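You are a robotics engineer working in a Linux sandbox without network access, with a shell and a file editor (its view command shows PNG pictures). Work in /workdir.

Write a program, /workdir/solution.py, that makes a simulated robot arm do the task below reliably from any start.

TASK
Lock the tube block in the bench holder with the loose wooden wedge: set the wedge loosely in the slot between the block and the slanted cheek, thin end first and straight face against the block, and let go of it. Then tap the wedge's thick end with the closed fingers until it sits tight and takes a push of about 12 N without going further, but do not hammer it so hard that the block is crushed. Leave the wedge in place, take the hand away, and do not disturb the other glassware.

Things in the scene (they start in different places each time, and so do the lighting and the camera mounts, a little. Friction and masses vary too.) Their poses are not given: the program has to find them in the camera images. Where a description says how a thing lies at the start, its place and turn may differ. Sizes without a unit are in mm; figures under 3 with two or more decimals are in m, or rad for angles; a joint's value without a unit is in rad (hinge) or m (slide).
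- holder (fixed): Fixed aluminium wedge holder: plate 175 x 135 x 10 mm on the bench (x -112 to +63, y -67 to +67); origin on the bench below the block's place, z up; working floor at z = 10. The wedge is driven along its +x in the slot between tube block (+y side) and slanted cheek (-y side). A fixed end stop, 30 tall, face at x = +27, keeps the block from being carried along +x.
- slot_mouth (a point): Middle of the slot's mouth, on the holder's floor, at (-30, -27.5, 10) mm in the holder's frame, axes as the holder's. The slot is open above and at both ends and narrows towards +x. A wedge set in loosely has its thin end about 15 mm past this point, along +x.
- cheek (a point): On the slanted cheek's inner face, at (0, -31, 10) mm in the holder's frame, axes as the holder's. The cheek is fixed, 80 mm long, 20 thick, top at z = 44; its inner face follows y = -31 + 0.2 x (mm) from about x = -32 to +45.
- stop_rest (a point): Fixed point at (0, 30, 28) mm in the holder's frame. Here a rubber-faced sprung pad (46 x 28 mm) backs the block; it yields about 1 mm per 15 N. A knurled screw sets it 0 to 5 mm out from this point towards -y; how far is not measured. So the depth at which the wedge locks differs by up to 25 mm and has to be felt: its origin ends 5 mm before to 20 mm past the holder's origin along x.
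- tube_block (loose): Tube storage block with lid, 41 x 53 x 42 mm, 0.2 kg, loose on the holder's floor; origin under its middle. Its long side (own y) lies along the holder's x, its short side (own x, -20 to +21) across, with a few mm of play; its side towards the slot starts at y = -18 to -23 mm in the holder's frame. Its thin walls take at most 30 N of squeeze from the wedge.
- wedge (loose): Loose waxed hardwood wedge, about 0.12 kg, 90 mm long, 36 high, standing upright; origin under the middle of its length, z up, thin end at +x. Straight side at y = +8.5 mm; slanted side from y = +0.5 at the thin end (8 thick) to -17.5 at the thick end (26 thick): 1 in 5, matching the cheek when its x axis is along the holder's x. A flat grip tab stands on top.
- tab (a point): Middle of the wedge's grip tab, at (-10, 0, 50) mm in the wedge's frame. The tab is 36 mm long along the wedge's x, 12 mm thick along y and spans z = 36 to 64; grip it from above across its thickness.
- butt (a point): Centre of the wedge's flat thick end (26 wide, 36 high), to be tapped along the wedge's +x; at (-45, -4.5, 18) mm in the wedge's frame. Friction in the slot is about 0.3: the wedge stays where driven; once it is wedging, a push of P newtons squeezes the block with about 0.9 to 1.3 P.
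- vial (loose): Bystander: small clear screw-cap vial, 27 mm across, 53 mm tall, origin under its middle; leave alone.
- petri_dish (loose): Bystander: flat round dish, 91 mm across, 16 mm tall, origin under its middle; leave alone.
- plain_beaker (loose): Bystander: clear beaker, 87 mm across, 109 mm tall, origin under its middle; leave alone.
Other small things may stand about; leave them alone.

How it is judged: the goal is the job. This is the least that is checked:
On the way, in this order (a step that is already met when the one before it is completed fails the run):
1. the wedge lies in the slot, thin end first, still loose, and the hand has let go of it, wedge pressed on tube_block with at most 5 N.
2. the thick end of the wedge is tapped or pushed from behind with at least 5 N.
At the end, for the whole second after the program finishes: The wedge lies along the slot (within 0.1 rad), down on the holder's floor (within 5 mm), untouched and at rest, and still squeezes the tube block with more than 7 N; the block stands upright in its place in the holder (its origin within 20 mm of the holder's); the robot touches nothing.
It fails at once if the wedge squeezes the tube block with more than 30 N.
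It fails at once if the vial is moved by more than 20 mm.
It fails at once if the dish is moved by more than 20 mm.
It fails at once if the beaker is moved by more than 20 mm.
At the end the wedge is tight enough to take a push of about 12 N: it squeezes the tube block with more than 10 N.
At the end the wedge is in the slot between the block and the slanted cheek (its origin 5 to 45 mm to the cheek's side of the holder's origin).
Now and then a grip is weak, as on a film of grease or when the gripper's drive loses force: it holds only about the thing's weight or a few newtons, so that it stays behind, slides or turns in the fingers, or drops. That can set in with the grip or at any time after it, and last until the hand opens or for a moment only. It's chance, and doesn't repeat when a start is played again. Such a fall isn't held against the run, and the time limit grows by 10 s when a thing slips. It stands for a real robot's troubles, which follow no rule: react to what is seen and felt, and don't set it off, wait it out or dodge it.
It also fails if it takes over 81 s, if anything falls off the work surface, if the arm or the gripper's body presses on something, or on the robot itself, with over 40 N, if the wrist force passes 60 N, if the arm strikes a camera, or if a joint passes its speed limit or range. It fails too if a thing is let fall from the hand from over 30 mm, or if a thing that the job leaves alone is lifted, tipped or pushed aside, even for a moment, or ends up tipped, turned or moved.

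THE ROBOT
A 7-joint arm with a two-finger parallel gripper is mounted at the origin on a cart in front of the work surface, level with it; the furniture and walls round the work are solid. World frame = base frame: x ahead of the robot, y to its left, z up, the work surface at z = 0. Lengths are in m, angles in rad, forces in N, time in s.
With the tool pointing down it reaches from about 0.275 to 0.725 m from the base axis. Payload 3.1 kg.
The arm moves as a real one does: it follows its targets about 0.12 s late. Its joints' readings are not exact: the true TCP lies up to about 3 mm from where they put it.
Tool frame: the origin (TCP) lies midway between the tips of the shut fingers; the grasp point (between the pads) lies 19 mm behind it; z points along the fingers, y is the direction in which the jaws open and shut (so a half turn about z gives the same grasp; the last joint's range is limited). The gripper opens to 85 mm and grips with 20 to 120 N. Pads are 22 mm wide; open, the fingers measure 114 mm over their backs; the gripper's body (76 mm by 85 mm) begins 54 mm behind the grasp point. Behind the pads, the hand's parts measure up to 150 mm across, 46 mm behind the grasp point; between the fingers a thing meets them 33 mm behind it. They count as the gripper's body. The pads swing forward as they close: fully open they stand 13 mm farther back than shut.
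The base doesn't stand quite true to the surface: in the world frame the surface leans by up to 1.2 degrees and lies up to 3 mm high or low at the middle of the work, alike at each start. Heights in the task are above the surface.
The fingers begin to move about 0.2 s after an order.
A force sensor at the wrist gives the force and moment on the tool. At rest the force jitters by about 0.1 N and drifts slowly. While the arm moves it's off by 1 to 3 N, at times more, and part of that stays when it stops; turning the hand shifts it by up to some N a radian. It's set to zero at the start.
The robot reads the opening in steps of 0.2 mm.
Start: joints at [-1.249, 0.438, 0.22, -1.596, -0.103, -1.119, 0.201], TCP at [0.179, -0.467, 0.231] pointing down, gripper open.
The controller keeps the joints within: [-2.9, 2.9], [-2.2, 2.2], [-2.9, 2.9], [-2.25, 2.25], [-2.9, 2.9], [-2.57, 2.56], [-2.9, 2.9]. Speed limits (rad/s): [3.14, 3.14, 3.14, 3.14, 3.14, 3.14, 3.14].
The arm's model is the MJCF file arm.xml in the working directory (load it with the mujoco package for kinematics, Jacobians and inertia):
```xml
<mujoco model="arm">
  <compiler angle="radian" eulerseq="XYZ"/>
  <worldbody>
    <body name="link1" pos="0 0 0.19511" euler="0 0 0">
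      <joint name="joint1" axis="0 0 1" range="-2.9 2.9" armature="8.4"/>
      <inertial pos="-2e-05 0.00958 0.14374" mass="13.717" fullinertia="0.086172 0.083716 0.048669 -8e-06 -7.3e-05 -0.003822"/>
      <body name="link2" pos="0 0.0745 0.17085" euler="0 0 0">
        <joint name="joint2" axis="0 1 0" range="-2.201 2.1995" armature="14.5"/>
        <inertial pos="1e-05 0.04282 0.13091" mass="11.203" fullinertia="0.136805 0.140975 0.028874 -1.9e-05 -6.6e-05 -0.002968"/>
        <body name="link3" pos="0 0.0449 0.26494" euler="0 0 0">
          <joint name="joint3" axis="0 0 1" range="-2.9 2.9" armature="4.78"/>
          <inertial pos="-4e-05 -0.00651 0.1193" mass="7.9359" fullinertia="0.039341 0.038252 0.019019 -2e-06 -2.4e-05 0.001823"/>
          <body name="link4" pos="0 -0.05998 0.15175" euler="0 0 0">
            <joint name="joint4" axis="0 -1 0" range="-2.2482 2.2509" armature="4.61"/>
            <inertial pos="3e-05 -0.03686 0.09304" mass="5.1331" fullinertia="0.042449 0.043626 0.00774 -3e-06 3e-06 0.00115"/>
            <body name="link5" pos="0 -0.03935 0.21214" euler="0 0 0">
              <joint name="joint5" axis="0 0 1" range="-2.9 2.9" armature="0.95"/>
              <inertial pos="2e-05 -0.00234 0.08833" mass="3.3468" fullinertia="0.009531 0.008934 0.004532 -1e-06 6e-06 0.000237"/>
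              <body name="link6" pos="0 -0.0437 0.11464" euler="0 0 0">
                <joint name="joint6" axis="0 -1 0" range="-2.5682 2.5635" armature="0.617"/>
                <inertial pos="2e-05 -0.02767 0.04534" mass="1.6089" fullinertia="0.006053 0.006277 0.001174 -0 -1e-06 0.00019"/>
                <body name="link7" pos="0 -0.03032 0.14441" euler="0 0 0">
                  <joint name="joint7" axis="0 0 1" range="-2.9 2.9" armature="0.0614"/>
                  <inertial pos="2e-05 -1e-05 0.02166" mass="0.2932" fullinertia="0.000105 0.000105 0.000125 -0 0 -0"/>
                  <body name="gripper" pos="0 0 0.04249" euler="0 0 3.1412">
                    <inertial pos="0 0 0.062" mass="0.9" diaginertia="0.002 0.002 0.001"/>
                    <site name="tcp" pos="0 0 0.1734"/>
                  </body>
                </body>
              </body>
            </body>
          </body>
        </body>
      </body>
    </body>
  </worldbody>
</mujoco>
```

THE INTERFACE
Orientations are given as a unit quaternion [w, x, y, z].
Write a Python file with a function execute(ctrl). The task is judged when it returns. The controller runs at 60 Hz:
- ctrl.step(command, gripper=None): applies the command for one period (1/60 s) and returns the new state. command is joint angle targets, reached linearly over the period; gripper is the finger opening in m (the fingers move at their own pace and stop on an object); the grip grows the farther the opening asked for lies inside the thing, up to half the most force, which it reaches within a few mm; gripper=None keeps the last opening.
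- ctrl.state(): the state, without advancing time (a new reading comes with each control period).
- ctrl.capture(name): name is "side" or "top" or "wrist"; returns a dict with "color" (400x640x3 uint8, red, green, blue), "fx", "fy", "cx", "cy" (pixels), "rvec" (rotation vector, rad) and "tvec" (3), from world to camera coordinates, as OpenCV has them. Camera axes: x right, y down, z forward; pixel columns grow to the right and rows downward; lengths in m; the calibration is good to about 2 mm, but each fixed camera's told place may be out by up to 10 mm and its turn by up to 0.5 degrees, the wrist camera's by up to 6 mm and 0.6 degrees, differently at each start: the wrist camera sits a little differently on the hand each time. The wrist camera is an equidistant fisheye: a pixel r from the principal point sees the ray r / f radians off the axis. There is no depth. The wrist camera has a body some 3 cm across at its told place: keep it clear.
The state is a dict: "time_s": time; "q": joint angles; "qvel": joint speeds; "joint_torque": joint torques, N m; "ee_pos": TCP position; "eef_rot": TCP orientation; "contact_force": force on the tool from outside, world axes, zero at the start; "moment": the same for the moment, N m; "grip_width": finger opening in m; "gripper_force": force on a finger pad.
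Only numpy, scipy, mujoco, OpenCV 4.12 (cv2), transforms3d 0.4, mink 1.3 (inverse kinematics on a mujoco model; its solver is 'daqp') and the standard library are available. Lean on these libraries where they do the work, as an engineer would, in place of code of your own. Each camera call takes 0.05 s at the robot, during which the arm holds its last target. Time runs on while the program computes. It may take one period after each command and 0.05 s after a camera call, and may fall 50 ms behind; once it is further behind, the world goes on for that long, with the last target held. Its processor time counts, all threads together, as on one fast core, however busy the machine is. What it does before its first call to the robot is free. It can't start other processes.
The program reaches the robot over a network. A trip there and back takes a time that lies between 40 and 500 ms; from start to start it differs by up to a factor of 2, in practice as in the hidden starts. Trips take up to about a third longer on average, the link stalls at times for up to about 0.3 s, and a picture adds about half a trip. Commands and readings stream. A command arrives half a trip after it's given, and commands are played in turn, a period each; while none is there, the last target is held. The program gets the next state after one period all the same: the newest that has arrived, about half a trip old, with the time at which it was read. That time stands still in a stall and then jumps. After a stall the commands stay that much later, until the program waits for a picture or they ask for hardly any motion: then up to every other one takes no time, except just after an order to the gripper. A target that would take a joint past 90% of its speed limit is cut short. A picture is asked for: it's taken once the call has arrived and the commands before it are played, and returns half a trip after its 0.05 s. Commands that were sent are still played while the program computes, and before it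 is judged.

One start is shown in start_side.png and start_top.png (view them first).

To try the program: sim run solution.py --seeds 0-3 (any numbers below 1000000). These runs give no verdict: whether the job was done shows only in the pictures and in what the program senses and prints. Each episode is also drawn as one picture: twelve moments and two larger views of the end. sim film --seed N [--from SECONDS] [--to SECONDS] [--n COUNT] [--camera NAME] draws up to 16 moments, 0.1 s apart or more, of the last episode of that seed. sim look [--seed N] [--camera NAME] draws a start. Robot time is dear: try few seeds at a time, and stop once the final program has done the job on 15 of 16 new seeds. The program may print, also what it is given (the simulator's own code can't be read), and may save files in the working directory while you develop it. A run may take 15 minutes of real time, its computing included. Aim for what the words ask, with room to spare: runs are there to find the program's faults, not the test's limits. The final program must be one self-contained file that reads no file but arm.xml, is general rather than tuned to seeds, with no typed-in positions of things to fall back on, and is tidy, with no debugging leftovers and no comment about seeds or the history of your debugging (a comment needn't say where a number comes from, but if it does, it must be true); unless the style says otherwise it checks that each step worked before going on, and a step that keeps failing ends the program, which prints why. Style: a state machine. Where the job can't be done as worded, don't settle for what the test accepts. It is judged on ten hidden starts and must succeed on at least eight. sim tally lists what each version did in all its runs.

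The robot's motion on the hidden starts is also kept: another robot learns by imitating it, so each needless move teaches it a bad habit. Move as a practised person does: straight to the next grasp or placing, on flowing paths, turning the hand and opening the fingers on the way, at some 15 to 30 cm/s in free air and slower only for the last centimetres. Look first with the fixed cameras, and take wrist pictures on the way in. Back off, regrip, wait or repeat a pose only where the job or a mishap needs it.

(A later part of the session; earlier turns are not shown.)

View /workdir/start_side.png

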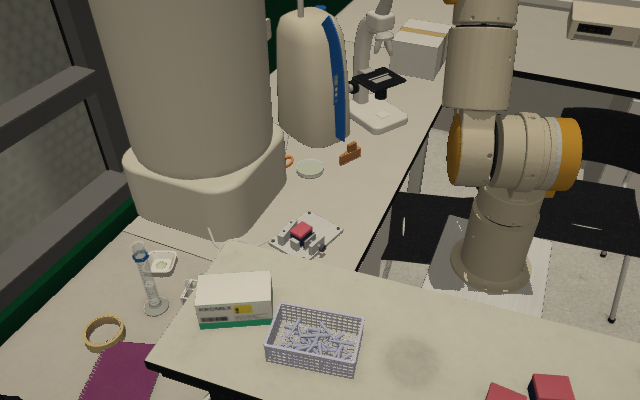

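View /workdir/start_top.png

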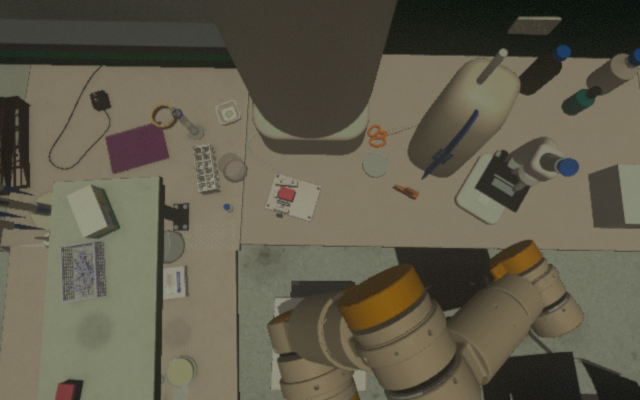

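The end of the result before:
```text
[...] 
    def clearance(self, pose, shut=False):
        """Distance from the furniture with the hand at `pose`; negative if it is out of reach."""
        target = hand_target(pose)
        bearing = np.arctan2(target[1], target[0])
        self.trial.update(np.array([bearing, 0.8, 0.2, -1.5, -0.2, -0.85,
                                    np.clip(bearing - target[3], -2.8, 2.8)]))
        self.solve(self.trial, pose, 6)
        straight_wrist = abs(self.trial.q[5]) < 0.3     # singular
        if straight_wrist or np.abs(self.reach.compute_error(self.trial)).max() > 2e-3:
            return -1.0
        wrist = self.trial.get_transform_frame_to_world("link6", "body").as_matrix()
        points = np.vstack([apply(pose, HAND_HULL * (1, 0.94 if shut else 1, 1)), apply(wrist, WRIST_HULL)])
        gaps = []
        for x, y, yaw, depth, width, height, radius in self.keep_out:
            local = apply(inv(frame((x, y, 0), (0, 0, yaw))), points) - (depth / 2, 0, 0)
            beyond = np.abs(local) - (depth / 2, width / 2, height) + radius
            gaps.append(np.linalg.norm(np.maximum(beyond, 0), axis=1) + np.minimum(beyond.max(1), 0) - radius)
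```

```bash
cd /workdir && wc -l solution.py && sed -n 1,480p solution.py
```

```bash
cd /workdir && sed -n 480,1000p solution.py
```

```text
1018 solution.py
"""Lock the tube block in its holder with the wooden wedge.

A state machine (class Job) finds the parts with the top camera, refines their poses with the
wrist camera on the way in, sets the wedge loosely in the slot and taps it tight by feel.

Units are m, rad, N and s. Poses of things are 4x4 matrices. The hand's targets are 6-vectors:
TCP position, yaw, and the lean off the vertical as a rotation vector about world x and y.
"""
from collections import Counter, deque

import cv2
import mink
import mujoco
import numpy as np
from scipy.optimize import least_squares
from scipy.spatial.transform import Rotation

MM = 1e-3
DEG = np.pi / 180
DT = 1 / 60
inv = np.linalg.inv


class Failed(Exception):
    """The job cannot go on; the message says why."""


# ---------------------------------------------------------------- geometry

def frame(xyz=(0, 0, 0), turn=(0, 0, 0)):
    """Pose from a position and a rotation vector."""
    pose = np.eye(4)
    pose[:3, :3] = cv2.Rodrigues(np.array(turn, float))[0]
    pose[:3, 3] = xyz
    return pose


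def apply(pose, points):
    return np.asarray(points) @ pose[:3, :3].T + pose[:3, 3]


def heading(pose):
    return np.arctan2(pose[1, 0], pose[0, 0])


def wrap(angle):
    return (angle + np.pi) % (2 * np.pi) - np.pi


def level(pose):
    """The pose with its tilt taken out."""
    return frame(pose[:3, 3], (0, 0, heading(pose)))


def box(xs, ys, zs):
    return np.array([(x, y, z) for x in xs for y in ys for z in zs], float)


POINT_DOWN = frame(turn=(np.pi, 0, 0))


def hand_pose(target):
    return frame(target[:3], (target[4], target[5], 0)) @ frame(turn=(0, 0, target[3])) @ POINT_DOWN


def hand_target(pose):
    up = -pose[:3, 2]
    lean = np.array([-up[1], up[0], 0]) / np.sinc(np.arccos(np.clip(up[2], -1, 1)) / np.pi)
    yaw = heading(frame(turn=-lean) @ pose)
    # Of the equivalent yaws, take the one nearest the middle of the last joint's range.
    bearing = np.arctan2(pose[1, 3], pose[0, 3])
    return np.array([*pose[:3, 3], bearing + wrap(yaw - bearing), *lean[:2]])


# ---------------------------------------------------------------- the parts, in their own frames

# The wedge as it shows in pictures: its edges are eased, which slims the outline a little.
WEDGE_BODY = MM * np.array([(x, y, z) for z in (0.2, 35.8) for x, y in
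                            ((45, 8.3), (45, 0.7), (-45, -17.3), (-45, 8.3))])
WEDGE_TAB = MM * np.vstack([box((-28, 8), (-4, 4), (35, 62)), box((-26, 6), (-6, 6), (35, 62)),
                            box((-26, 6), (-4, 4), (64,))])
WEDGE_PARTS = (WEDGE_BODY, WEDGE_TAB)
WEDGE_CENTRE = MM * np.array([-8.5, -1, 22])
BUTT, THIN_END = MM * np.array([-45, -4.5, 18]), MM * np.array([45, 4.5, 0])
STRAIGHT_SIDE = 8.5 * MM

FLOOR = 10 * MM
LID_TOP = 52 * MM
PLATE_CENTRE, PLATE_HALF = MM * np.array([-24.5, 0]), MM * np.array([87.5, 67.5])
# The holder's dark bolt heads, measured in wrist pictures: four on the plate, two on the cheek.
BOLTS = MM * np.array([(-103.6, 56.3, 11.8), (-103.6, -55.4, 11.8), (53.6, 56.3, 11.8),
                       (53.7, -58.2, 11.8), (-11.2, -44.5, 44.6), (29.3, -36.3, 44.6)])
BOLT_RADII = MM * np.array([4.9, 4.9, 4.9, 4.9, 3.4, 3.4])

# Outline of the inner face of a fully open pad as the wrist camera sees it, in the tool frame.
PAD_EDGES = MM * np.array([
    [(9.4, 43.6, -13.4), (9.4, 48.0, -13.4)],
    [(-7.0, 43.05, -13.4), (7.0, 43.05, -13.4)],
    [(-11.2, 43.35, -38.0), (-11.2, 43.35, -18.0)]])


def cheek_face(x):
    """The holder's y of the cheek's inner face at its x."""
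    return -31 * MM + 0.2 * x


def on_cheek(x):
    """The holder's y of the wedge's origin when it lies against the cheek at that x."""
    return cheek_face(x) + 8.5 * MM


# ---------------------------------------------------------------- pictures

class Picture:
    """A colour picture together with its camera's model."""

    def __init__(self, shot, fisheye=False):
        self.rgb = shot["color"]
        self.focal = np.array([shot["fx"], shot["fy"]])
        self.centre = np.array([shot["cx"], shot["cy"]])
        self.pose = inv(frame(np.ravel(shot["tvec"]), np.ravel(shot["rvec"])))
        self.fisheye = fisheye
        self.hand_parts = []    # convex world shapes that hide what lies behind them
        self.grey = cv2.cvtColor(self.rgb, cv2.COLOR_RGB2GRAY).astype(np.float32)

    def pixels(self, points):
        p = apply(inv(self.pose), points)
        if not self.fisheye:
            return p[..., :2] / p[..., 2:] * self.focal + self.centre
        off = np.linalg.norm(p[..., :2], axis=-1, keepdims=True) + 1e-12
        return p[..., :2] / off * np.arctan2(off, p[..., 2:]) * self.focal + self.centre

    def rays(self, pixels):
        """Unit viewing directions in the camera's frame."""
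        xy = (np.asarray(pixels, float) - self.centre) / self.focal
        off = np.linalg.norm(xy, axis=-1, keepdims=True) + 1e-12
        angle = off if self.fisheye else np.arctan(off)
        return np.concatenate([xy / off * np.sin(angle), np.cos(angle)], -1)

    def at_height(self, pixels, z):
        rays, eye = self.rays(pixels) @ self.pose[:3, :3].T, self.pose[:3, 3]
        return eye + rays * (z - eye[2]) / rays[..., 2:]

    def sample(self, pixels):
        uv = pixels.astype(np.float32)
        return cv2.remap(self.grey, uv[..., 0], uv[..., 1], cv2.INTER_LINEAR,
                         borderMode=cv2.BORDER_REPLICATE)

    def outside(self, rays, parts):
        """Signed distance, in pixels, of each ray from the outline of some convex world shapes."""
        to_camera, nearest = inv(self.pose), np.full(len(rays), np.inf)
        for part in parts:
            p = apply(to_camera, part)
            flat = p[:, :2] / np.maximum(p[:, 2:], 1e-3)
            hull = p[cv2.convexHull(flat.astype(np.float32), returnPoints=False).ravel()]
            normals = np.cross(np.roll(hull, -1, 0), hull)
            normals /= np.linalg.norm(normals, axis=1, keepdims=True) + 1e-15
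            nearest = np.minimum(nearest, (rays @ normals.T).max(1))
        return nearest * self.focal[0]

    def in_view(self, pixels):
        inside = ((pixels > 1.5) & (pixels < np.array(self.grey.shape[::-1]) - 2.5)).all(1)
        return inside & (self.outside(self.rays(pixels), self.hand_parts) > 2.5)

    def blobs(self, colour):
        """Pixel outlines of the red or the wood-brown patches."""
        # Balanced so that the bench is grey; glare then adds little to any colour.
        rgb = self.rgb.astype(np.float32)
        sparse = rgb[::8, ::8].reshape(-1, 3) + 1
        red, green, blue = cv2.split(rgb * np.median(sparse[:, :1] / sparse, axis=0))
        if colour == "red":
            strength, hue_fits = red - green, green - blue < 0.12 * (red - green)
        else:
            strength = red - blue
            hue_fits = (green - blue > 0.18 * strength) & (green - blue < 0.7 * strength)
        # A patch ends where its saturation has fallen to under half.
        saturation = strength / (red + 30)
        least = np.maximum(0.4 * cv2.dilate(saturation, np.ones((5, 5))), 0.1)
        mask = (hue_fits & (saturation > least)).astype(np.uint8)
        found = cv2.findContours(mask, cv2.RETR_EXTERNAL, cv2.CHAIN_APPROX_NONE)[0]
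        return [c[:, 0].astype(float) for c in found if cv2.contourArea(c) >= 20]

    def footprint(self, outline, z):
        """Centre, long side, short side and direction of an outline laid on the level z."""
        points = self.at_height(outline, z)[:, :2]
        centre, sides, angle = cv2.minAreaRect((points / MM).astype(np.float32))
        along = angle * DEG + (np.pi / 2 if sides[1] > sides[0] else 0)
        return np.array([*centre, z / MM]) * MM, max(sides) * MM, min(sides) * MM, along


def within_reach(point):
    return point[0] > 0.2 and 0.25 < np.hypot(*point[:2]) < 0.74


def calibrate_wrist(picture, mount):
    """The wrist camera's true pose on the hand, from where it sees the fully open pads."""
    share = np.linspace(0, 1, 10)[:, None, None]
    edge = (PAD_EDGES[:, 0] + share * (PAD_EDGES[:, 1] - PAD_EDGES[:, 0])).reshape(-1, 3)
    along = np.tile(PAD_EDGES[:, 1] - PAD_EDGES[:, 0], (len(share), 1))
    mirror = np.array([1, -1, 1])
    points = np.vstack([edge, edge * mirror])
    picture.pose = mount
    tangent = picture.pixels(points + 0.01 * np.vstack([along, along * mirror])) - picture.pixels(points)
    normal = tangent[:, ::-1] * (1, -1) / np.linalg.norm(tangent, axis=1, keepdims=True)
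    pad_middle = np.repeat([(0, 46, -30), (0, -46, -30)], len(edge), 0) * MM
    normal *= np.sign(((picture.pixels(points) - picture.pixels(pad_middle)) * normal).sum(1))[:, None]

    def contrast(pixels, reach):
        return picture.sample(pixels + reach * normal) - picture.sample(pixels - reach * normal)

    def seen(x):
        picture.pose = frame(x[:3]) @ mount @ frame(turn=x[3:])
        return picture.pixels(points)

    shifts = box(*[np.arange(-8, 8.1, 1.6) * MM] * 3)
    scores = np.clip(contrast(picture.pixels(points - shifts[:, None]), 2.5), -40, 40).mean(1)
    x = np.r_[shifts[scores.argmax()], 0, 0, 0]
    prior = 0.6 / np.repeat([6 * MM, 0.3 * DEG], 3)
    for span in (5, 2.5):
        offsets = np.arange(-span, span + 0.1, 0.25)[:, None]
        start = seen(x)
        profile = contrast(start + offsets[..., None] * normal, 1.0)
        weight = np.maximum(profile - 0.5 * profile.max(0), 0) + 1e-9
        found = start + ((weight * offsets).sum(0) / weight.sum(0))[:, None] * normal
        fit = least_squares(lambda x: np.r_[((seen(x) - found) * normal).sum(1), prior * x], x,
                            x_scale=1 / prior, loss="soft_l1", f_scale=0.6, max_nfev=6)
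        x = fit.x
    if np.median(np.abs(fit.fun[:-6])) > 0.8:
        return None
    return frame(x[:3]) @ mount @ frame(turn=x[3:])


def bolt_map(picture, plane, half, step, radius):
    """How much each place on a square of `plane` looks like a dark disc, from 0 to 1."""
    ticks = np.arange(-half, half + step / 2, step)
    x, y = np.meshgrid(ticks, ticks)
    places = apply(plane, np.stack([x, y, 0 * x], -1))
    image = cv2.GaussianBlur(np.log(picture.sample(picture.pixels(places)) + 3), (0, 0), 0.8)
    gy, gx = np.gradient(image)
    # Capping the gradient lets a bolt count the same in light, in shade and on a shadow's edge.
    size = np.maximum(np.hypot(gx, gy), 0.25 * step / radius)
    n = int(radius / step + 3)
    u, v = np.meshgrid(np.arange(-n, n + 1), np.arange(-n, n + 1))
    distance = np.hypot(u, v) + 1e-6
    ring = np.exp(-0.5 * ((distance - radius / step) / 0.8) ** 2)
    ring /= ring.sum()
    score = (cv2.filter2D(gx / size, -1, ring * u / distance)
             + cv2.filter2D(gy / size, -1, ring * v / distance))
    return score, places


def find_holder(picture):
    """Rough pose of the holder: the plate's four bolts, looked for round the block's red lid."""
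    best, holder = 0.3, None
    half, step = 135 * MM, 1.5 * MM
    for outline in picture.blobs("red"):
        lid, length, width, _ = picture.footprint(outline, LID_TOP)
        if not (within_reach(lid) and 35 * MM < length < 80 * MM and width > 25 * MM):
            continue
        score, _ = bolt_map(picture, frame((*lid[:2], BOLTS[0, 2])), half, step, BOLT_RADII[0])
        poses = box(np.arange(-6, 7) * step, np.arange(-6, 7) * step, np.arange(360) * DEG)
        bolts = (poses[:, :1] + 1j * poses[:, 1:2]
                 + np.exp(1j * poses[:, 2:]) * (BOLTS[:4, 0] + 1j * BOLTS[:4, 1]))
        rows, columns = (np.rint((part + half) / step).astype(int) for part in (bolts.imag, bolts.real))
        total = score[rows, columns].mean(1)
        if total.max() > best:
            x, y, yaw = poses[total.argmax()]
            best, holder = total.max(), frame((lid[0] + x, lid[1] + y, 0), (0, 0, yaw))
    return holder


def refine_holder(picture, rough):
    """Pose of the holder from its bolts in a wrist picture, or None if too few are seen."""
    half, step = 30 * MM, 0.6 * MM
    maps = [bolt_map(picture, rough @ frame(bolt), half, step, radius)
            for bolt, radius in zip(BOLTS, BOLT_RADII)]
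    slack = 10
    agreement = sum(cv2.dilate(np.maximum(score, 0) ** 2, np.ones((2 * slack + 1,) * 2))
                    for score, _ in maps)
    agreement = cv2.blur(agreement, (slack + 1,) * 2)
    row, column = np.unravel_index(agreement.argmax(), agreement.shape)
    window = np.s_[max(row - slack, 0):row + slack + 1, max(column - slack, 0):column + slack + 1]
    bolts, pixels = [], []
    for bolt, (score, places) in zip(BOLTS, maps):
        score, places = score[window], places[window]
        peak = places.reshape(-1, 3)[score.argmax()]
        weight = np.maximum(score - 0.7 * score.max(), 0) * (np.linalg.norm(places - peak, axis=2) < 3 * MM)
        if score.max() > 0.5:
            bolts.append(bolt)
            pixels.append(picture.pixels(np.tensordot(weight, places) / weight.sum()))
    prior = 0.3 / np.array([20 * MM, 20 * MM, 5 * MM, 0.7 * DEG, 0.7 * DEG, 3 * DEG])
    while len(bolts) >= 3:
        fit = least_squares(
            lambda x: np.r_[(picture.pixels(apply(rough @ frame(x[:3], x[3:]), bolts)) - pixels).ravel(),
                            prior * x], np.zeros(6), x_scale=1 / prior, max_nfev=8)
        errors = np.hypot(*fit.fun[:-6].reshape(-1, 2).T)
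        if errors.max() < 1.2:
            return rough @ frame(fit.x[:3], fit.x[3:])
        del bolts[errors.argmax()], pixels[errors.argmax()]
    return None


def block_side(picture, holder):
    """The holder-frame y of the block's side towards the slot, or None if the lid is not seen."""
    for outline in sorted(picture.blobs("red"), key=len, reverse=True):
        lid = apply(inv(holder), picture.at_height(outline, holder[2, 3] + LID_TOP))
        if np.hypot(*lid[:, :2].mean(0)) < 25 * MM:
            return np.percentile(lid[:, 1], 10)
    return None


# How far a guess at the wedge's pose may be out: along x, y, z and about x, y, z.
STANDING = (20 * MM, 20 * MM, 0, 0, 0, 20 * DEG)
DROPPED = (20 * MM, 20 * MM, 4 * MM, 0, 0, 20 * DEG)
TOPPLED = (20 * MM, 20 * MM, 6 * MM, 5 * DEG, 8 * DEG, 20 * DEG)
IN_SLOT = (8 * MM, 5 * MM, 2 * MM, 0, 0, 6 * DEG)


def fit_wedge(picture, outline, guess, spread, rounds=12):
    """Fit the wedge's silhouette to an outline.

    `spread` says how far the guess may be out: along and about the world's axes turned to the
    wedge's heading. Returns the pose and the mean misfit in pixels.
    """
    outline = outline[picture.in_view(outline)]
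    if len(outline) < 15:
        return guess, np.inf
    rays = picture.rays(outline[::1 + len(outline) // 150])
    pivot = frame(apply(guess, WEDGE_CENTRE), (0, 0, heading(guess)))
    rest = inv(pivot) @ guess
    free = np.flatnonzero(spread)

    def pose(x):
        change = np.zeros(6)
        change[free] = x[1:] * np.array(spread)[free]
        return pivot @ frame(change[:3], change[3:]) @ rest

    def misfit(x):
        wedge = pose(x)
        # The outline runs about half a pixel inside the edge; blur and light change that by x[0].
        inset = 0.5 + 0.2 * x[0]
        return np.r_[picture.outside(rays, [apply(wedge, part) for part in WEDGE_PARTS]) + inset, x]

    fit = least_squares(misfit, np.zeros(1 + len(free)), loss="soft_l1", max_nfev=rounds,
                        xtol=1e-3, ftol=1e-3)
    return pose(fit.x), np.abs(fit.fun[:len(rays)]).mean() if np.abs(fit.x).max() < 3.5 else np.inf


def find_wedge(picture, stances, tolerance):
    """Pose of the wedge anywhere in a picture, or None.

    `stances(place)` lists the ways in which a wedge with that place and heading may lie.
    """
    best, wedge = tolerance, None
    for outline in picture.blobs("wood"):
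        centre, length, width, along = picture.footprint(outline, WEDGE_CENTRE[2])
        if not (within_reach(centre) and 65 * MM < length < 150 * MM and width < 90 * MM):
            continue
        for yaw in (along, along + np.pi):
            for guess, spread in stances(frame((*centre[:2], 0), (0, 0, yaw))):
                pose, misfit = fit_wedge(picture, outline, guess, spread)
                if misfit < best:
                    best, wedge = misfit, pose
    return wedge


def refine_wedge(picture, guess, spread):
    """Pose of the wedge that a wrist picture shows near `guess`, or None."""
    expected = picture.pixels(apply(guess, WEDGE_CENTRE))
    near = [o for o in picture.blobs("wood") if np.linalg.norm(o - expected, axis=1).min() < 50]
    if not near:
        return None
    pose, misfit = fit_wedge(picture, max(near, key=len), guess, spread, 25)
    return pose if misfit < 1.0 else None


# ---------------------------------------------------------------- the arm

# Keep-out boxes round the room's tall fixed furniture, measured by camera and by touch:
# middle of the front face (x, y), direction of depth, depth, width, height, corner radius.
FURNITURE = (
    (0.663, 0.045, 0 * DEG, 0.40, 0.39, 0.90, 0.07),       # water tank
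    (0.613, -0.388, -24 * DEG, 0.25, 0.21, 0.42, 0.06),    # water purifier
    (0.452, -0.556, -30 * DEG, 0.24, 0.17, 0.50, 0.02))    # microscope
# The purifier's thin blue strip offers no resistance; it is avoided wherever a grip allows.
STRIP = (0.570, -0.369, -24 * DEG, 0.05, 0.012, 0.30, 0.0)
CLEARANCE = 7 * MM
MOST_LEAN = 20 * DEG


def tube(radius, start, end):
    """Points over a cylinder about the z axis."""
    return np.array([(radius * np.cos(a), radius * np.sin(a), z)
                     for a in np.arange(0, 360, 20) * DEG for z in np.linspace(start, end, 8)])


# Points over the fingers, their linkage, the gripper's body, the camera and the last link,
# in the tool frame, and over the wrist's housing in the frame of link 6.
HAND_HULL = MM * np.vstack([
    box((-11, 0, 11), np.linspace(-25, 25, 5), (0,)),
    box((-11, 0, 11), np.linspace(-32, 32, 5), (-20,)),
    box((-16, 0, 16), np.linspace(-51, 51, 9), (-44,)),
    box((-16, 0, 16), np.linspace(-67, 67, 11), (-92, -104)),
    box(np.linspace(-38, 38, 5), np.linspace(-43, 43, 5), (-73, -120, -170)),
    box((60, 100), (-16, 4, 24), (-125, -163)),
    tube(40, -180, -350)])
WRIST_HULL = MM * tube(49, -63, 110)[:, [0, 2, 1]]

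SPEED = 0.19        # mean speeds of a free move; the peaks are half as high again
TURN_RATE = 1.2


class Arm:
    """Streams smooth hand paths to the controller and keeps the latest readings."""

    def __init__(self, ctrl):
        self.model = mujoco.MjModel.from_xml_path("arm.xml")
        self.joints = mink.Configuration(self.model)
        self.trial = mink.Configuration(self.model)
        self.reach = mink.FrameTask("tcp", "site", 1.0, 0.5, lm_damping=1e-3)
        self.elbow = mink.PostureTask(self.model, [0, 0, 0.02, 0, 0, 0, 0])
        self.limits = [mink.ConfigurationLimit(self.model, min_distance_from_limits=0.05)]
        self.keep_out = FURNITURE
        self.ctrl = ctrl
        self.state = ctrl.state()
        self.joints.update(self.state["q"])
        self.elbow.set_target(self.state["q"])
        self.target = hand_target(self.pose)
        self.forces = deque([self.state["contact_force"]], maxlen=4)
        self.rest_forces = []
        self.zero = np.zeros(3)

    # -- readings

    @property
    def pose(self):
        turn = Rotation.from_quat(self.state["eef_rot"], scalar_first=True)
        return frame(self.state["ee_pos"], turn.as_rotvec())

    @property
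    def opening(self):
        return self.state["grip_width"]

    @property
    def force(self):
        """Lightly smoothed force on the hand since the last tare."""
        return np.mean(self.forces, axis=0) - self.zero

    def tare(self):
        """Zero the force on the next readings: the arm lags, so they still show it at rest."""
        self.state = self.ctrl.state()
        self.zero = self.state["contact_force"]
        self.forces.extend([self.zero] * self.forces.maxlen)
        self.rest_forces = [self.zero]

    # -- planning

    def solve(self, joints, pose, rounds):
        self.reach.set_target(mink.SE3.from_matrix(pose))
        for _ in range(rounds):
            velocity = mink.solve_ik(joints, [self.reach, self.elbow], DT, "daqp", 1e-5, limits=self.limits)
            joints.integrate_inplace(velocity, DT)

    def clearance(self, pose, shut=False):
        """Distance from the furniture with the hand at `pose`; negative if it is out of reach."""
        target = hand_target(pose)
        bearing = np.arctan2(target[1], target[0])
        self.trial.update(np.array([bearing, 0.8, 0.2, -1.5, -0.2, -0.85,
                                    np.clip(bearing - target[3], -2.8, 2.8)]))
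        self.solve(self.trial, pose, 6)
        straight_wrist = abs(self.trial.q[5]) < 0.3     # singular
        if straight_wrist or np.abs(self.reach.compute_error(self.trial)).max() > 2e-3:
            return -1.0
        wrist = self.trial.get_transform_frame_to_world("link6", "body").as_matrix()
        points = np.vstack([apply(pose, HAND_HULL * (1, 0.94 if shut else 1, 1)), apply(wrist, WRIST_HULL)])
        gaps = []
        for x, y, yaw, depth, width, height, radius in self.keep_out:
            local = apply(inv(frame((x, y, 0), (0, 0, yaw))), points) - (depth / 2, 0, 0)
            beyond = np.abs(local) - (depth / 2, width / 2, height) + radius
            gaps.append(np.linalg.norm(np.maximum(beyond, 0), axis=1) + np.minimum(beyond.max(1), 0) - radius)
```

```text
            gaps.append(np.linalg.norm(np.maximum(beyond, 0), axis=1) + np.minimum(beyond.max(1), 0) - radius)
        return np.min(gaps)

    def lean_clear(self, pose, limit, pivot=None, shut=False):
        """`pose`, leant towards the base just enough to clear the furniture; None if `limit` won't do."""
        pivot = pose[:3, 3] if pivot is None else pivot
        axis = np.array([pivot[1], -pivot[0], 0]) / np.hypot(*pivot[:2])
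        lean = 0.0
        while lean <= limit:
            leant = frame(pivot, lean * axis) @ frame(-pivot) @ pose
            lacking = CLEARANCE - self.clearance(leant, shut)
            if lacking <= 0:
                return leant
            lean += max(lacking / 0.4, 1.4 * DEG)   # no hull point is much over 0.4 m from the pivot
        return None

    # -- moving

    def send(self, target, opening=None):
        self.target = target
        self.solve(self.joints, hand_pose(target), 2)
        self.state = self.ctrl.step(self.joints.q, opening)
        self.forces.append(self.state["contact_force"])
        if len(self.rest_forces) < 10:
            self.rest_forces.append(self.state["contact_force"])
            self.zero = np.mean(self.rest_forces, axis=0)

    def hold(self, seconds, until=None, opening=None):
        """Stay put for at most `seconds`; True as soon as `until()` holds."""
        for _ in range(round(seconds / DT)):
            self.send(self.target, opening)
            if until and until():
                return True
        return False

    def move(self, *legs, stop=None, fingers=None):
        """Flow through legs of (pose, mean speed), each blending into the next.

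        `fingers` is (leg number, opening), ordered as that leg begins. If `stop()` comes true the
        hand brakes on its path and True is returned.
        """
        origin, last, timing, end = self.target, self.target, [], 0.0
        for pose, speed in legs:
            change = hand_target(pose) - last
            last = last + change
            seconds = max(np.linalg.norm(change[:3]) / speed, abs(change[3]) / TURN_RATE,
                          2 * np.linalg.norm(change[4:]) / TURN_RATE, 0.35)
            start = end - 0.35 * min(seconds, timing[-1][1]) if timing else 0.0
            timing.append((start, seconds, change))
            end = start + seconds
        time, rate, braking = 0.0, 1.0, 0.0
        while time < end and rate > 0:
            time += rate * DT
            target = origin + sum(progress((time - start) / seconds) * change
                                  for start, seconds, change in timing)
            speed = np.linalg.norm(target[:3] - self.target[:3]) / DT
            self.send(target, fingers[1] if fingers and time >= timing[fingers[0]][0] else None)
            if not braking and stop and stop():
                braking = 2.0 * DT / max(speed, 1e-3)     # slows at 2 m/s^2
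            rate -= braking
        return braking > 0

    def ease_off(self):
        """Take the target back to where the hand is, so that it stops pressing on what it met."""
        for target in np.linspace(self.target, hand_target(self.pose), 5)[1:]:
            self.send(target)


def with_room(pose):
    if pose is None:
        raise Failed("the furniture leaves the hand no room")
    return pose


def progress(u, ramp=0.35):
    """Share of a leg done at share `u` of its time: smooth ramps about an even speed."""
    u = min(max(u, 0.0), 1.0)
    if u > 0.5:
        return 1 - progress(1 - u, ramp)
    if u < ramp:
        return (u - ramp / np.pi * np.sin(np.pi * u / ramp)) / 2 / (1 - ramp)
    return (u - ramp / 2) / (1 - ramp)


# ---------------------------------------------------------------- the job

def tab_grip(pitch):
    """The hand's pose in the wedge's frame, astride the tab over the centre of mass."""
    height = (43 + 11 * abs(np.sin(pitch))) * MM    # keeps the pads 7 mm above the wedge's body
    return (frame((WEDGE_CENTRE[0], 0, 52 * MM), (0, pitch, 0)) @ POINT_DOWN
            @ frame((0, 0, (52 * MM - height) / np.cos(pitch))))


# Upright if there is room; otherwise pitched about the jaws' axis, which leaves the wedge level.
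GRIPS = [tab_grip(pitch * DEG) for pitch in (0, -12, 12, -24, 24)]
FINGER_EDGE = MM * np.array([11, 0, 0])     # the shut fingertips' front edge, in the tool frame

# Finger openings.
TAB_WIDTH = 12 * MM
OPEN, LIGHT_GRIP, FIRM_GRIP = 34 * MM, 11.3 * MM, 5 * MM

# Heights: the wedge's underside over the bench (clears the dish and the plate) and over the
# holder's floor, and the fingertips over the bench (clears the tab and the block).
CARRY_HEIGHT, ENTRY_HEIGHT, CLEAR_HEIGHT = 28 * MM, 15 * MM, 86 * MM

# Along the holder's x: the wedge's origin before the slot and set loosely in it,
# and the range of the butt in which the wedge can bite.
ENTRY_X, LOOSE_X = -90 * MM, -60 * MM
FIRST_BITE_X, LAST_BITE_X = -58 * MM, -14 * MM

# Forces.
BUMP = 10.0     # more than free motion gives
TOUCH = 6.0     # the same for slow motion
BITE = 4.0      # the wedge has begun to squeeze
PROOF = 12.0    # the push that the wedge must take
DRIVE = 15.0    # the hardest tap: well past PROOF, well short of crushing the block

SLOT_FRICTION = 0.3
FEEL_SPEED = 0.014
BACK_OFF = 11 * MM
# The arm is springy. Force per ordered advance, against a wedge that holds and one that yields:
HOLDING_STIFFNESS, DRIVING_STIFFNESS = 4.0 / MM, 1.5 / MM

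MAX_VISITS, MAX_TAPS = 5, 10


class Job:
    """Each state is a method that does one step, checks it and returns the next state.

    survey > approach > grasp > carry > inspect > set_down > line_up > drive > tap > withdraw
    A mishap leads to recover (and search, if the wedge is out of sight) and back to approach.
    """

    def __init__(self, ctrl):
        self.ctrl = ctrl
        self.arm = Arm(ctrl)
        self.told_mount = self.mount = None     # the wrist camera's pose on the hand
        self.holder = self.wedge = None         # latest poses in the world
        self.wedge_from_top = None              # until the wrist camera has seen it
        self.holder_seen_close = False
        self.slot_side = -23 * MM               # the block's side; the narrowest slot until seen
        self.grip = None                        # the hand's pose in the wedge's frame
        self.finger_lean = np.eye(4)            # keeps the tapping hand off the furniture
        self.stroke = self.push = 0.0           # the last tap: ordered depth and peak force
        self.depth = self.tightness = 0.0       # the greatest depth reached and force given

    def run(self):
        state, visits = self.survey, Counter()
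        while state:
            name = state.__name__
            visits[name] += 1
            if visits[name] > (MAX_TAPS if state == self.tap else MAX_VISITS):
                raise Failed(f"the step '{name}' keeps failing")
            self.say(name)
            state = state()

    def say(self, text):
        print(f"{self.arm.state['time_s']:5.1f} s  {text}")

    # -- states

    def survey(self):
        """Find the holder and the wedge from above, and calibrate the wrist camera on the pads."""
        top = Picture(self.ctrl.capture("top"))
        wrist = Picture(self.ctrl.capture("wrist"), fisheye=True)
        self.arm.tare()
        self.told_mount = inv(self.arm.pose) @ wrist.pose
        self.mount = calibrate_wrist(wrist, self.told_mount)
        self.holder = find_holder(top)
        self.wedge = self.wedge_from_top = find_wedge(top, lambda place: [(place, STANDING)], 1.2)
        for name, found in (("pads", self.mount), ("holder", self.holder), ("wedge", self.wedge)):
            if found is None:
                self.say(f"cannot make out the {name}")
                return self.survey
        return self.approach

    def approach(self):
        """Go above the tab, turning the hand and setting the fingers on the way, and look again."""
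        self.go_over(self.choose_grip()[0])
        picture, _ = self.wrist_picture()
        wedge = refine_wedge(picture, self.wedge, (15 * MM, 15 * MM, 4 * MM, 0, 0, 6 * DEG))
        if wedge is not None and self.wedge_from_top is None:
            wedge = refine_wedge(picture, self.resting(wedge), (5 * MM, 5 * MM, 3 * MM, 0, 0, 3 * DEG))
        if wedge is None:
            wedge = find_wedge(picture, self.stances, 0.8)
        if wedge is None:
            return self.search
        if wedge[2, 2] < np.cos(30 * DEG):
            raise Failed("the wedge has fallen on its side, and its tab cannot be gripped from above")
        if self.wedge_from_top is not None:
            # The top camera is out by much the same at the holder as at the wedge.
            self.holder[:3, 3] += wedge[:3, 3] - self.wedge_from_top[:3, 3]
            self.wedge_from_top = None
        surprise, self.wedge = inv(self.wedge) @ wedge, wedge
        if self.holder_seen_close and self.lies_in_slot():
            return self.line_up
        close = np.linalg.norm(surprise[:3, 3]) < 45 * MM and abs(heading(surprise)) < 25 * DEG
        return self.grasp if close else self.approach

    def grasp(self):
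        """Come down astride the tab and grip it."""
        arm, hand = self.arm, self.choose_grip()[1]
        if arm.move((hand @ frame((0, 0, -26 * MM)), 0.11), (hand, 0.06), stop=self.bumped):
            self.say("the fingers landed on something")
            return self.recover
        # The last millimetres are closed slowly, so that the pads do not slam the wedge down.
        for opening in np.linspace(TAB_WIDTH + 5 * MM, FIRM_GRIP, 22):
            arm.send(arm.target, opening)
        arm.hold(0.8, until=lambda: arm.opening < TAB_WIDTH)
        if not self.tab_between_pads():
            self.say(f"missed the tab: the fingers stand {arm.opening / MM:.1f} mm apart")
            return self.recover
        return self.carry

    def carry(self):
        """Lift the wedge a little and bring it before the slot."""
        rise = max(self.holder[2, 3] + CARRY_HEIGHT - self.wedge[2, 3], 14 * MM)
        entry = with_room(self.holding(self.in_slot(ENTRY_X, ENTRY_HEIGHT), MOST_LEAN))
        if self.arm.move((self.raised(rise), 0.06), (entry, SPEED), stop=lambda: self.mishap(1.5 * BUMP)):
            return self.recover
        return self.inspect

    def inspect(self):
        """Measure the slot, and how the wedge sits in the fingers."""
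        picture, hand = self.wrist_picture()
        self.look_at_holder(picture)
        if self.mishap(BUMP):
            return self.recover
        if not self.holder_seen_close:
            self.say("cannot make out the holder's bolts")
            self.arm.move((self.raised(10 * MM), 0.05))
            return self.inspect
        expected = hand @ inv(self.grip)
        held = refine_wedge(picture, expected, (1.5 * MM, 1 * MM, 8 * MM, 0, 8 * DEG, 1 * DEG))
        if held is None:
            self.say("the wedge does not sit straight in the fingers")
            return self.recover
        slip = inv(expected) @ held
        slid, turned = WEDGE_CENTRE[2] - apply(slip, WEDGE_CENTRE)[2], np.arcsin(slip[0, 2])
        if slid > 4 * MM or abs(turned) > 6 * DEG:
            self.say(f"the wedge slid {slid / MM:.0f} mm and turned {turned / DEG:.0f} degrees in the fingers")
        # The wedge is taken to hang a little lower than it looks, so that it is not pressed down.
        if abs(turned) > 6 * DEG:
            self.grip = frame((0, 0, 3 * MM)) @ inv(held) @ hand
        else:
            self.grip = frame((0, 0, max(slid + 2 * MM, -2 * MM))) @ self.grip
        return self.set_down

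    def set_down(self):
        """Slide the thin end into the slot, lower the wedge onto the floor and let go."""
        arm = self.arm
        over, down = (with_room(self.holding(self.in_slot(LOOSE_X, lift), 12 * DEG)) for lift in (5 * MM, 0))
        # A light grip lets the tab slide in the pads should the wedge touch down early.
        if arm.move((over, 0.05), (down, 0.008), fingers=(0, LIGHT_GRIP), stop=lambda: self.mishap(TOUCH)):
            arm.ease_off()
        self.let_go()
        self.wedge = self.resting(arm.pose @ inv(self.grip))
        return self.line_up if self.lies_in_slot() else self.recover

    def line_up(self):
        """Hop over the tab to above the butt, shutting the fingers, and check how the wedge lies."""
        arm, start = self.arm, self.butt_x() - 12 * MM
        self.finger_lean = np.eye(4)
        for x in (start, LAST_BITE_X - 8 * MM):
            hand = self.behind_butt(x)
            leant = with_room(arm.lean_clear(hand, MOST_LEAN, shut=True))
            self.finger_lean[:3, :3] @= (inv(hand) @ leant)[:3, :3]
        rise = self.rise_clear()
        if arm.move(*rise, (self.behind_butt(start, 58 * MM), 0.12), fingers=(len(rise), 0.0), stop=self.bumped):
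            self.say("the fingers met something")
            return self.recover
        wedge = refine_wedge(self.wrist_picture()[0], self.wedge, IN_SLOT)
        if wedge is not None:
            self.wedge = wedge
        if wedge is None or not self.lies_in_slot():
            self.say("the wedge does not lie in the slot")
            return self.recover
        return self.drive

    def drive(self):
        """Come down behind the butt and slide the wedge through its free travel until it bites."""
        arm = self.arm
        x, speed = self.butt_x() - 11 * MM, 0.0
        if arm.move((self.behind_butt(x), 0.1), stop=self.bumped):
            self.say("the fingers landed on something")
            return self.recover
        while self.thrust() < (BITE if x > FIRST_BITE_X else TOUCH + 1):
            if x > LAST_BITE_X or (x > FIRST_BITE_X and self.bumped()):
                raise Failed("the fingers do not feel the wedge bite")
            speed = min(speed + 0.3 * DT, np.clip(4.0 * (FIRST_BITE_X - x), FEEL_SPEED, 0.08))
            # Near the bite, never run far ahead of the readings: the link may stall.
            if x < FIRST_BITE_X or x < self.finger_x() + 7 * MM:
                x += speed * DT
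            arm.send(hand_target(self.behind_butt(x)))
        self.stroke = x
        self.push, self.depth = self.strike(touching=True)
        if self.depth < FIRST_BITE_X - 6 * MM:
            self.say("the wedge caught on something before it could bite")
            self.wedge = self.in_slot(self.depth - BUTT[0])
            return self.recover
        self.tightness = self.push
        self.say(f"the wedge bit with {self.push:.1f} N")
        return self.tap

    def tap(self):
        """One tap: harder than the last until the wedge is tight, then a test that it takes PROOF."""
        tight = self.tightness > DRIVE - 1.2
        if tight:
            self.stroke += np.clip((PROOF + 1.5 - self.push) / HOLDING_STIFFNESS, -0.2 * MM, 1 * MM)
        else:
            self.stroke += np.clip((DRIVE - self.push) / DRIVING_STIFFNESS, 0.5 * MM, 3.2 * MM)
        if self.stroke > LAST_BITE_X + 8 * MM:
            raise Failed("the wedge goes through the slot without tightening")
        self.push, depth = self.strike()
        further = max(depth - self.depth, 0)
        self.depth, self.tightness = self.depth + further, max(self.tightness, self.push)
        self.say(f"tapped with {self.push:.1f} N; the wedge went {further / MM:.1f} mm further")
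        return self.withdraw if tight and self.push >= PROOF and further < 0.3 * MM else self.tap

    def withdraw(self):
        """Take the hand away and see that the wedge has stayed where it was driven."""
        self.arm.move((self.behind_butt(self.depth - 18 * MM), 0.05),
                      (self.behind_butt(self.depth - 35 * MM, 80 * MM), 0.15))
        x = self.depth - BUTT[0]
        driven = level(self.holder @ frame((x, on_cheek(x), FLOOR)))
        wedge = refine_wedge(self.wrist_picture()[0], driven, IN_SLOT)
        if wedge is None:
            raise Failed("the wedge felt tight, but the last picture does not confirm its place")
        off = inv(driven) @ wedge
        if np.abs(off[:3, 3]).max() > 5 * MM or abs(heading(off)) > 0.05:
            raise Failed("the wedge felt tight, but does not lie where it was driven")
        self.say(f"locked, with the wedge's origin {x / MM:+.0f} mm along the slot")
        return None

    def recover(self):
        """After a slip or a knock: stop pressing, put the wedge down if it is still held, and let go."""
        arm = self.arm
        if self.bumped():
            arm.ease_off()
        if self.tab_between_pads():
            held = arm.pose @ inv(self.grip)
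            drop = held[2, 3] - self.resting(held)[2, 3] - 2 * MM
            if drop > 0:
                arm.tare()
                arm.move((self.raised(-drop), 0.008), fingers=(0, LIGHT_GRIP), stop=lambda: self.mishap(TOUCH))
        if self.tab_between_pads() or arm.state["gripper_force"] > 1:
            self.let_go()
        self.wedge = self.resting(self.wedge)
        return self.approach

    def search(self):
        """The wedge is not where it should be: look for it from higher up."""
        high = frame((0, 0, 0.19)) @ level(self.wedge) @ POINT_DOWN @ frame((-50 * MM, 0, 0))
        self.go_over(with_room(self.arm.lean_clear(high, MOST_LEAN)))
        wedge = find_wedge(self.wrist_picture()[0], self.stances, 1.0)
        if wedge is None:
            raise Failed("cannot find the wedge again")
        self.wedge = wedge
        return self.approach

    # -- seeing

    def wrist_picture(self):
        """A wrist picture, and the hand's pose when it was taken."""
        self.arm.hold(0.05)     # the arm lags; this takes the blur out
        picture = Picture(self.ctrl.capture("wrist"), fisheye=True)
        self.arm.tare()
        hand = picture.pose @ inv(self.told_mount)
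        picture.pose = hand @ self.mount
        gap = self.arm.opening / 2 / MM
        finger = box((-12, 12), (gap, gap + 16), (0, -60))
        linkage = box((-20, 20), (gap + 1, 75), (-38, -110))
        palm = box((-20, 9), (-75, 75), (-70, -110))
        parts = (finger, finger * (1, -1, 1), linkage, linkage * (1, -1, 1), palm)
        picture.hand_parts = [apply(hand, MM * part) for part in parts]
        return picture, hand

    def look_at_holder(self, picture):
        holder = refine_holder(picture, level(self.holder))
        if holder is not None:
            self.holder, self.holder_seen_close = holder, True
            side = block_side(picture, holder)
            if side is not None:
                self.slot_side = np.clip(side, -24 * MM, -16 * MM)

    def resting(self, wedge):
        """How a wedge stands at that place: on the bench, on the holder's plate or across its edge."""
        flat = level(wedge)
        flat[2, 3] = self.holder[2, 3]
        xs = np.linspace(-45, 45, 46) * MM
        under = apply(inv(self.holder) @ flat, box(xs, (0,), (0,)))
        on_plate = xs[(np.abs(under[:, :2] - PLATE_CENTRE) < PLATE_HALF).all(1)]
        if len(on_plate) == 0:
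            return flat
        if on_plate[0] < WEDGE_CENTRE[0] < on_plate[-1]:
            return flat @ frame((0, 0, FLOOR))
        low, edge = (xs[0], on_plate[0]) if on_plate[0] > WEDGE_CENTRE[0] else (xs[-1], on_plate[-1])
        return flat @ frame((low, 0, 0), (0, -np.arctan(FLOOR / (edge - low)), 0)) @ frame((-low, 0, 0))

    def stances(self, place):
        """Guesses for a wedge that has been dropped: standing, or lying on either side."""
        standing = self.resting(place)
        return [(standing, DROPPED)] + [
            (standing @ frame((0, 28 * MM * side, 8.5 * MM), (side * np.pi / 2, 0, 0)), TOPPLED)
            for side in (1, -1)]

    def butt_x(self):
        return apply(inv(self.holder) @ self.wedge, BUTT)[0]

    def lies_in_slot(self):
        """Does the wedge stand with its thin end past the block's corner, pointing down the slot?"""
        wedge = inv(self.holder) @ self.wedge
        x, y, _ = apply(wedge, THIN_END)
        return (wedge[2, 2] > np.cos(10 * DEG) and abs(heading(wedge)) < 10 * DEG
                and x > -23 * MM and 0 < y - cheek_face(x) < 16 * MM)

    # -- feeling

    def bumped(self):
        return np.linalg.norm(self.arm.force) > BUMP

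    def tab_between_pads(self):
        return abs(self.arm.opening - TAB_WIDTH) < 3 * MM

    def mishap(self, limit):
        """Has the held wedge been lost, or met something? While it is held, note where it is."""
        if not self.tab_between_pads():
            self.say("the wedge has slipped out of the fingers")
            return True
        self.wedge = self.arm.pose @ inv(self.grip)
        if np.linalg.norm(self.arm.force) > limit:
            self.say("the wedge has met something")
            return True
        return False

    def finger_x(self):
        return apply(inv(self.holder) @ self.arm.pose, FINGER_EDGE)[0]

    def thrust(self):
        """The push along the slot, less what is lost by the fingers pressing the wedge on the floor."""
        along, _, up = self.arm.force @ self.holder[:3, :3]
        return -along - SLOT_FRICTION * max(up, 0)

    # -- places for the hand

    def in_slot(self, x, lift=0.0):
        """The wedge's pose with its origin at the holder's x, midway between the cheek and the block."""
        y = (on_cheek(x) + self.slot_side - STRAIGHT_SIDE) / 2
        return level(self.holder @ frame((x, y, FLOOR + lift)))

    def holding(self, wedge, limit):
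        """The hand's pose on a wedge at `wedge`, leant by at most `limit` to clear the furniture, or None."""
        return self.arm.lean_clear(wedge @ self.grip, limit, apply(wedge, (WEDGE_CENTRE[0], 0, 30 * MM)))

    def above_tab(self):
        """The hand's pose for a look at the wedge on the way to the grip, or None."""
        hand = frame((0, 0, 25 * MM)) @ self.wedge @ self.grip @ frame((-14 * MM, 0, -42 * MM))
        return self.arm.lean_clear(hand, MOST_LEAN)

    def choose_grip(self):
        """Settle on the first grip that has room at the wedge and at the slot.

        Returns the hand's poses for the look at the wedge and for the grip.
        """
        for keep_out, lean in (((*FURNITURE, STRIP), 6 * DEG), (FURNITURE, 6 * DEG), (FURNITURE, 15 * DEG)):
            for self.grip in GRIPS:
                self.arm.keep_out = keep_out
                hand = self.holding(self.wedge, lean)
                above = None if hand is None else self.above_tab()
                self.arm.keep_out = FURNITURE
                if above is not None and self.holding(self.in_slot(LOOSE_X), 7.5 * DEG) is not None:
                    return above, hand
        raise Failed("the furniture leaves no room to grip the wedge")

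    def behind_butt(self, x, lift=0.0):
        """The hand's pose with the fingertips' front edge at the holder's x, on the butt's track.

        The hand leans back a little, so that only that edge meets the butt, at half its height.
        """
        edge = level(self.holder @ frame((x, cheek_face(x) + 13 * MM, FLOOR + 19 * MM + lift)))
        return edge @ frame(turn=(0, -8 * DEG, 0)) @ POINT_DOWN @ self.finger_lean @ frame(-FINGER_EDGE)

    def raised(self, rise):
        return frame((0, 0, rise)) @ hand_pose(self.arm.target)

    # -- moves

    def rise_clear(self):
        """The leg, if one is needed, that takes the fingertips straight up to CLEAR_HEIGHT."""
        rise = self.holder[2, 3] + CLEAR_HEIGHT - self.arm.target[2]
        return [(self.raised(rise), 0.09)] if rise > 3 * MM else []

    def go_over(self, pose):
        """Move to `pose` with the fingers set for the tab, first rising clear if the hand is low."""
        arm = self.arm
        rise, legs = self.rise_clear(), [(pose, SPEED)]
        way = hand_target(pose) - arm.target
        if np.linalg.norm(way[:2]) > 0.15 and any(
                arm.clearance(hand_pose(arm.target + share * way)) < 2 * CLEARANCE for share in (0.8, 0.9)):
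            inward = -70 * MM * pose[:2, 3] / np.hypot(*pose[:2, 3])
            legs = [(frame((*inward, 10 * MM)) @ pose, SPEED), (pose, 0.09)]    # curve in from the open side
        # The long turn of the hand shifts the force reading, hence the wider limit.
        if arm.move(*rise, *legs, fingers=(len(rise), OPEN), stop=lambda: np.linalg.norm(arm.force) > 2 * BUMP):
            raise Failed("the hand met something on its way to the wedge")

    def let_go(self):
        if not self.arm.hold(2.0, opening=OPEN, until=lambda: self.arm.opening > TAB_WIDTH + 6 * MM):
            raise Failed("the fingers do not open")

    def strike(self, touching=False):
        """Tap to the ordered depth, unless the fingers are on the butt already, and draw back.

        Returns the peak push and the deepest place that the fingers reached.
        """
        arm, felt = self.arm, [(self.thrust(), self.finger_x())]

        def note():
            felt.append((self.thrust(), self.finger_x()))

        def too_hard():
            note()
```

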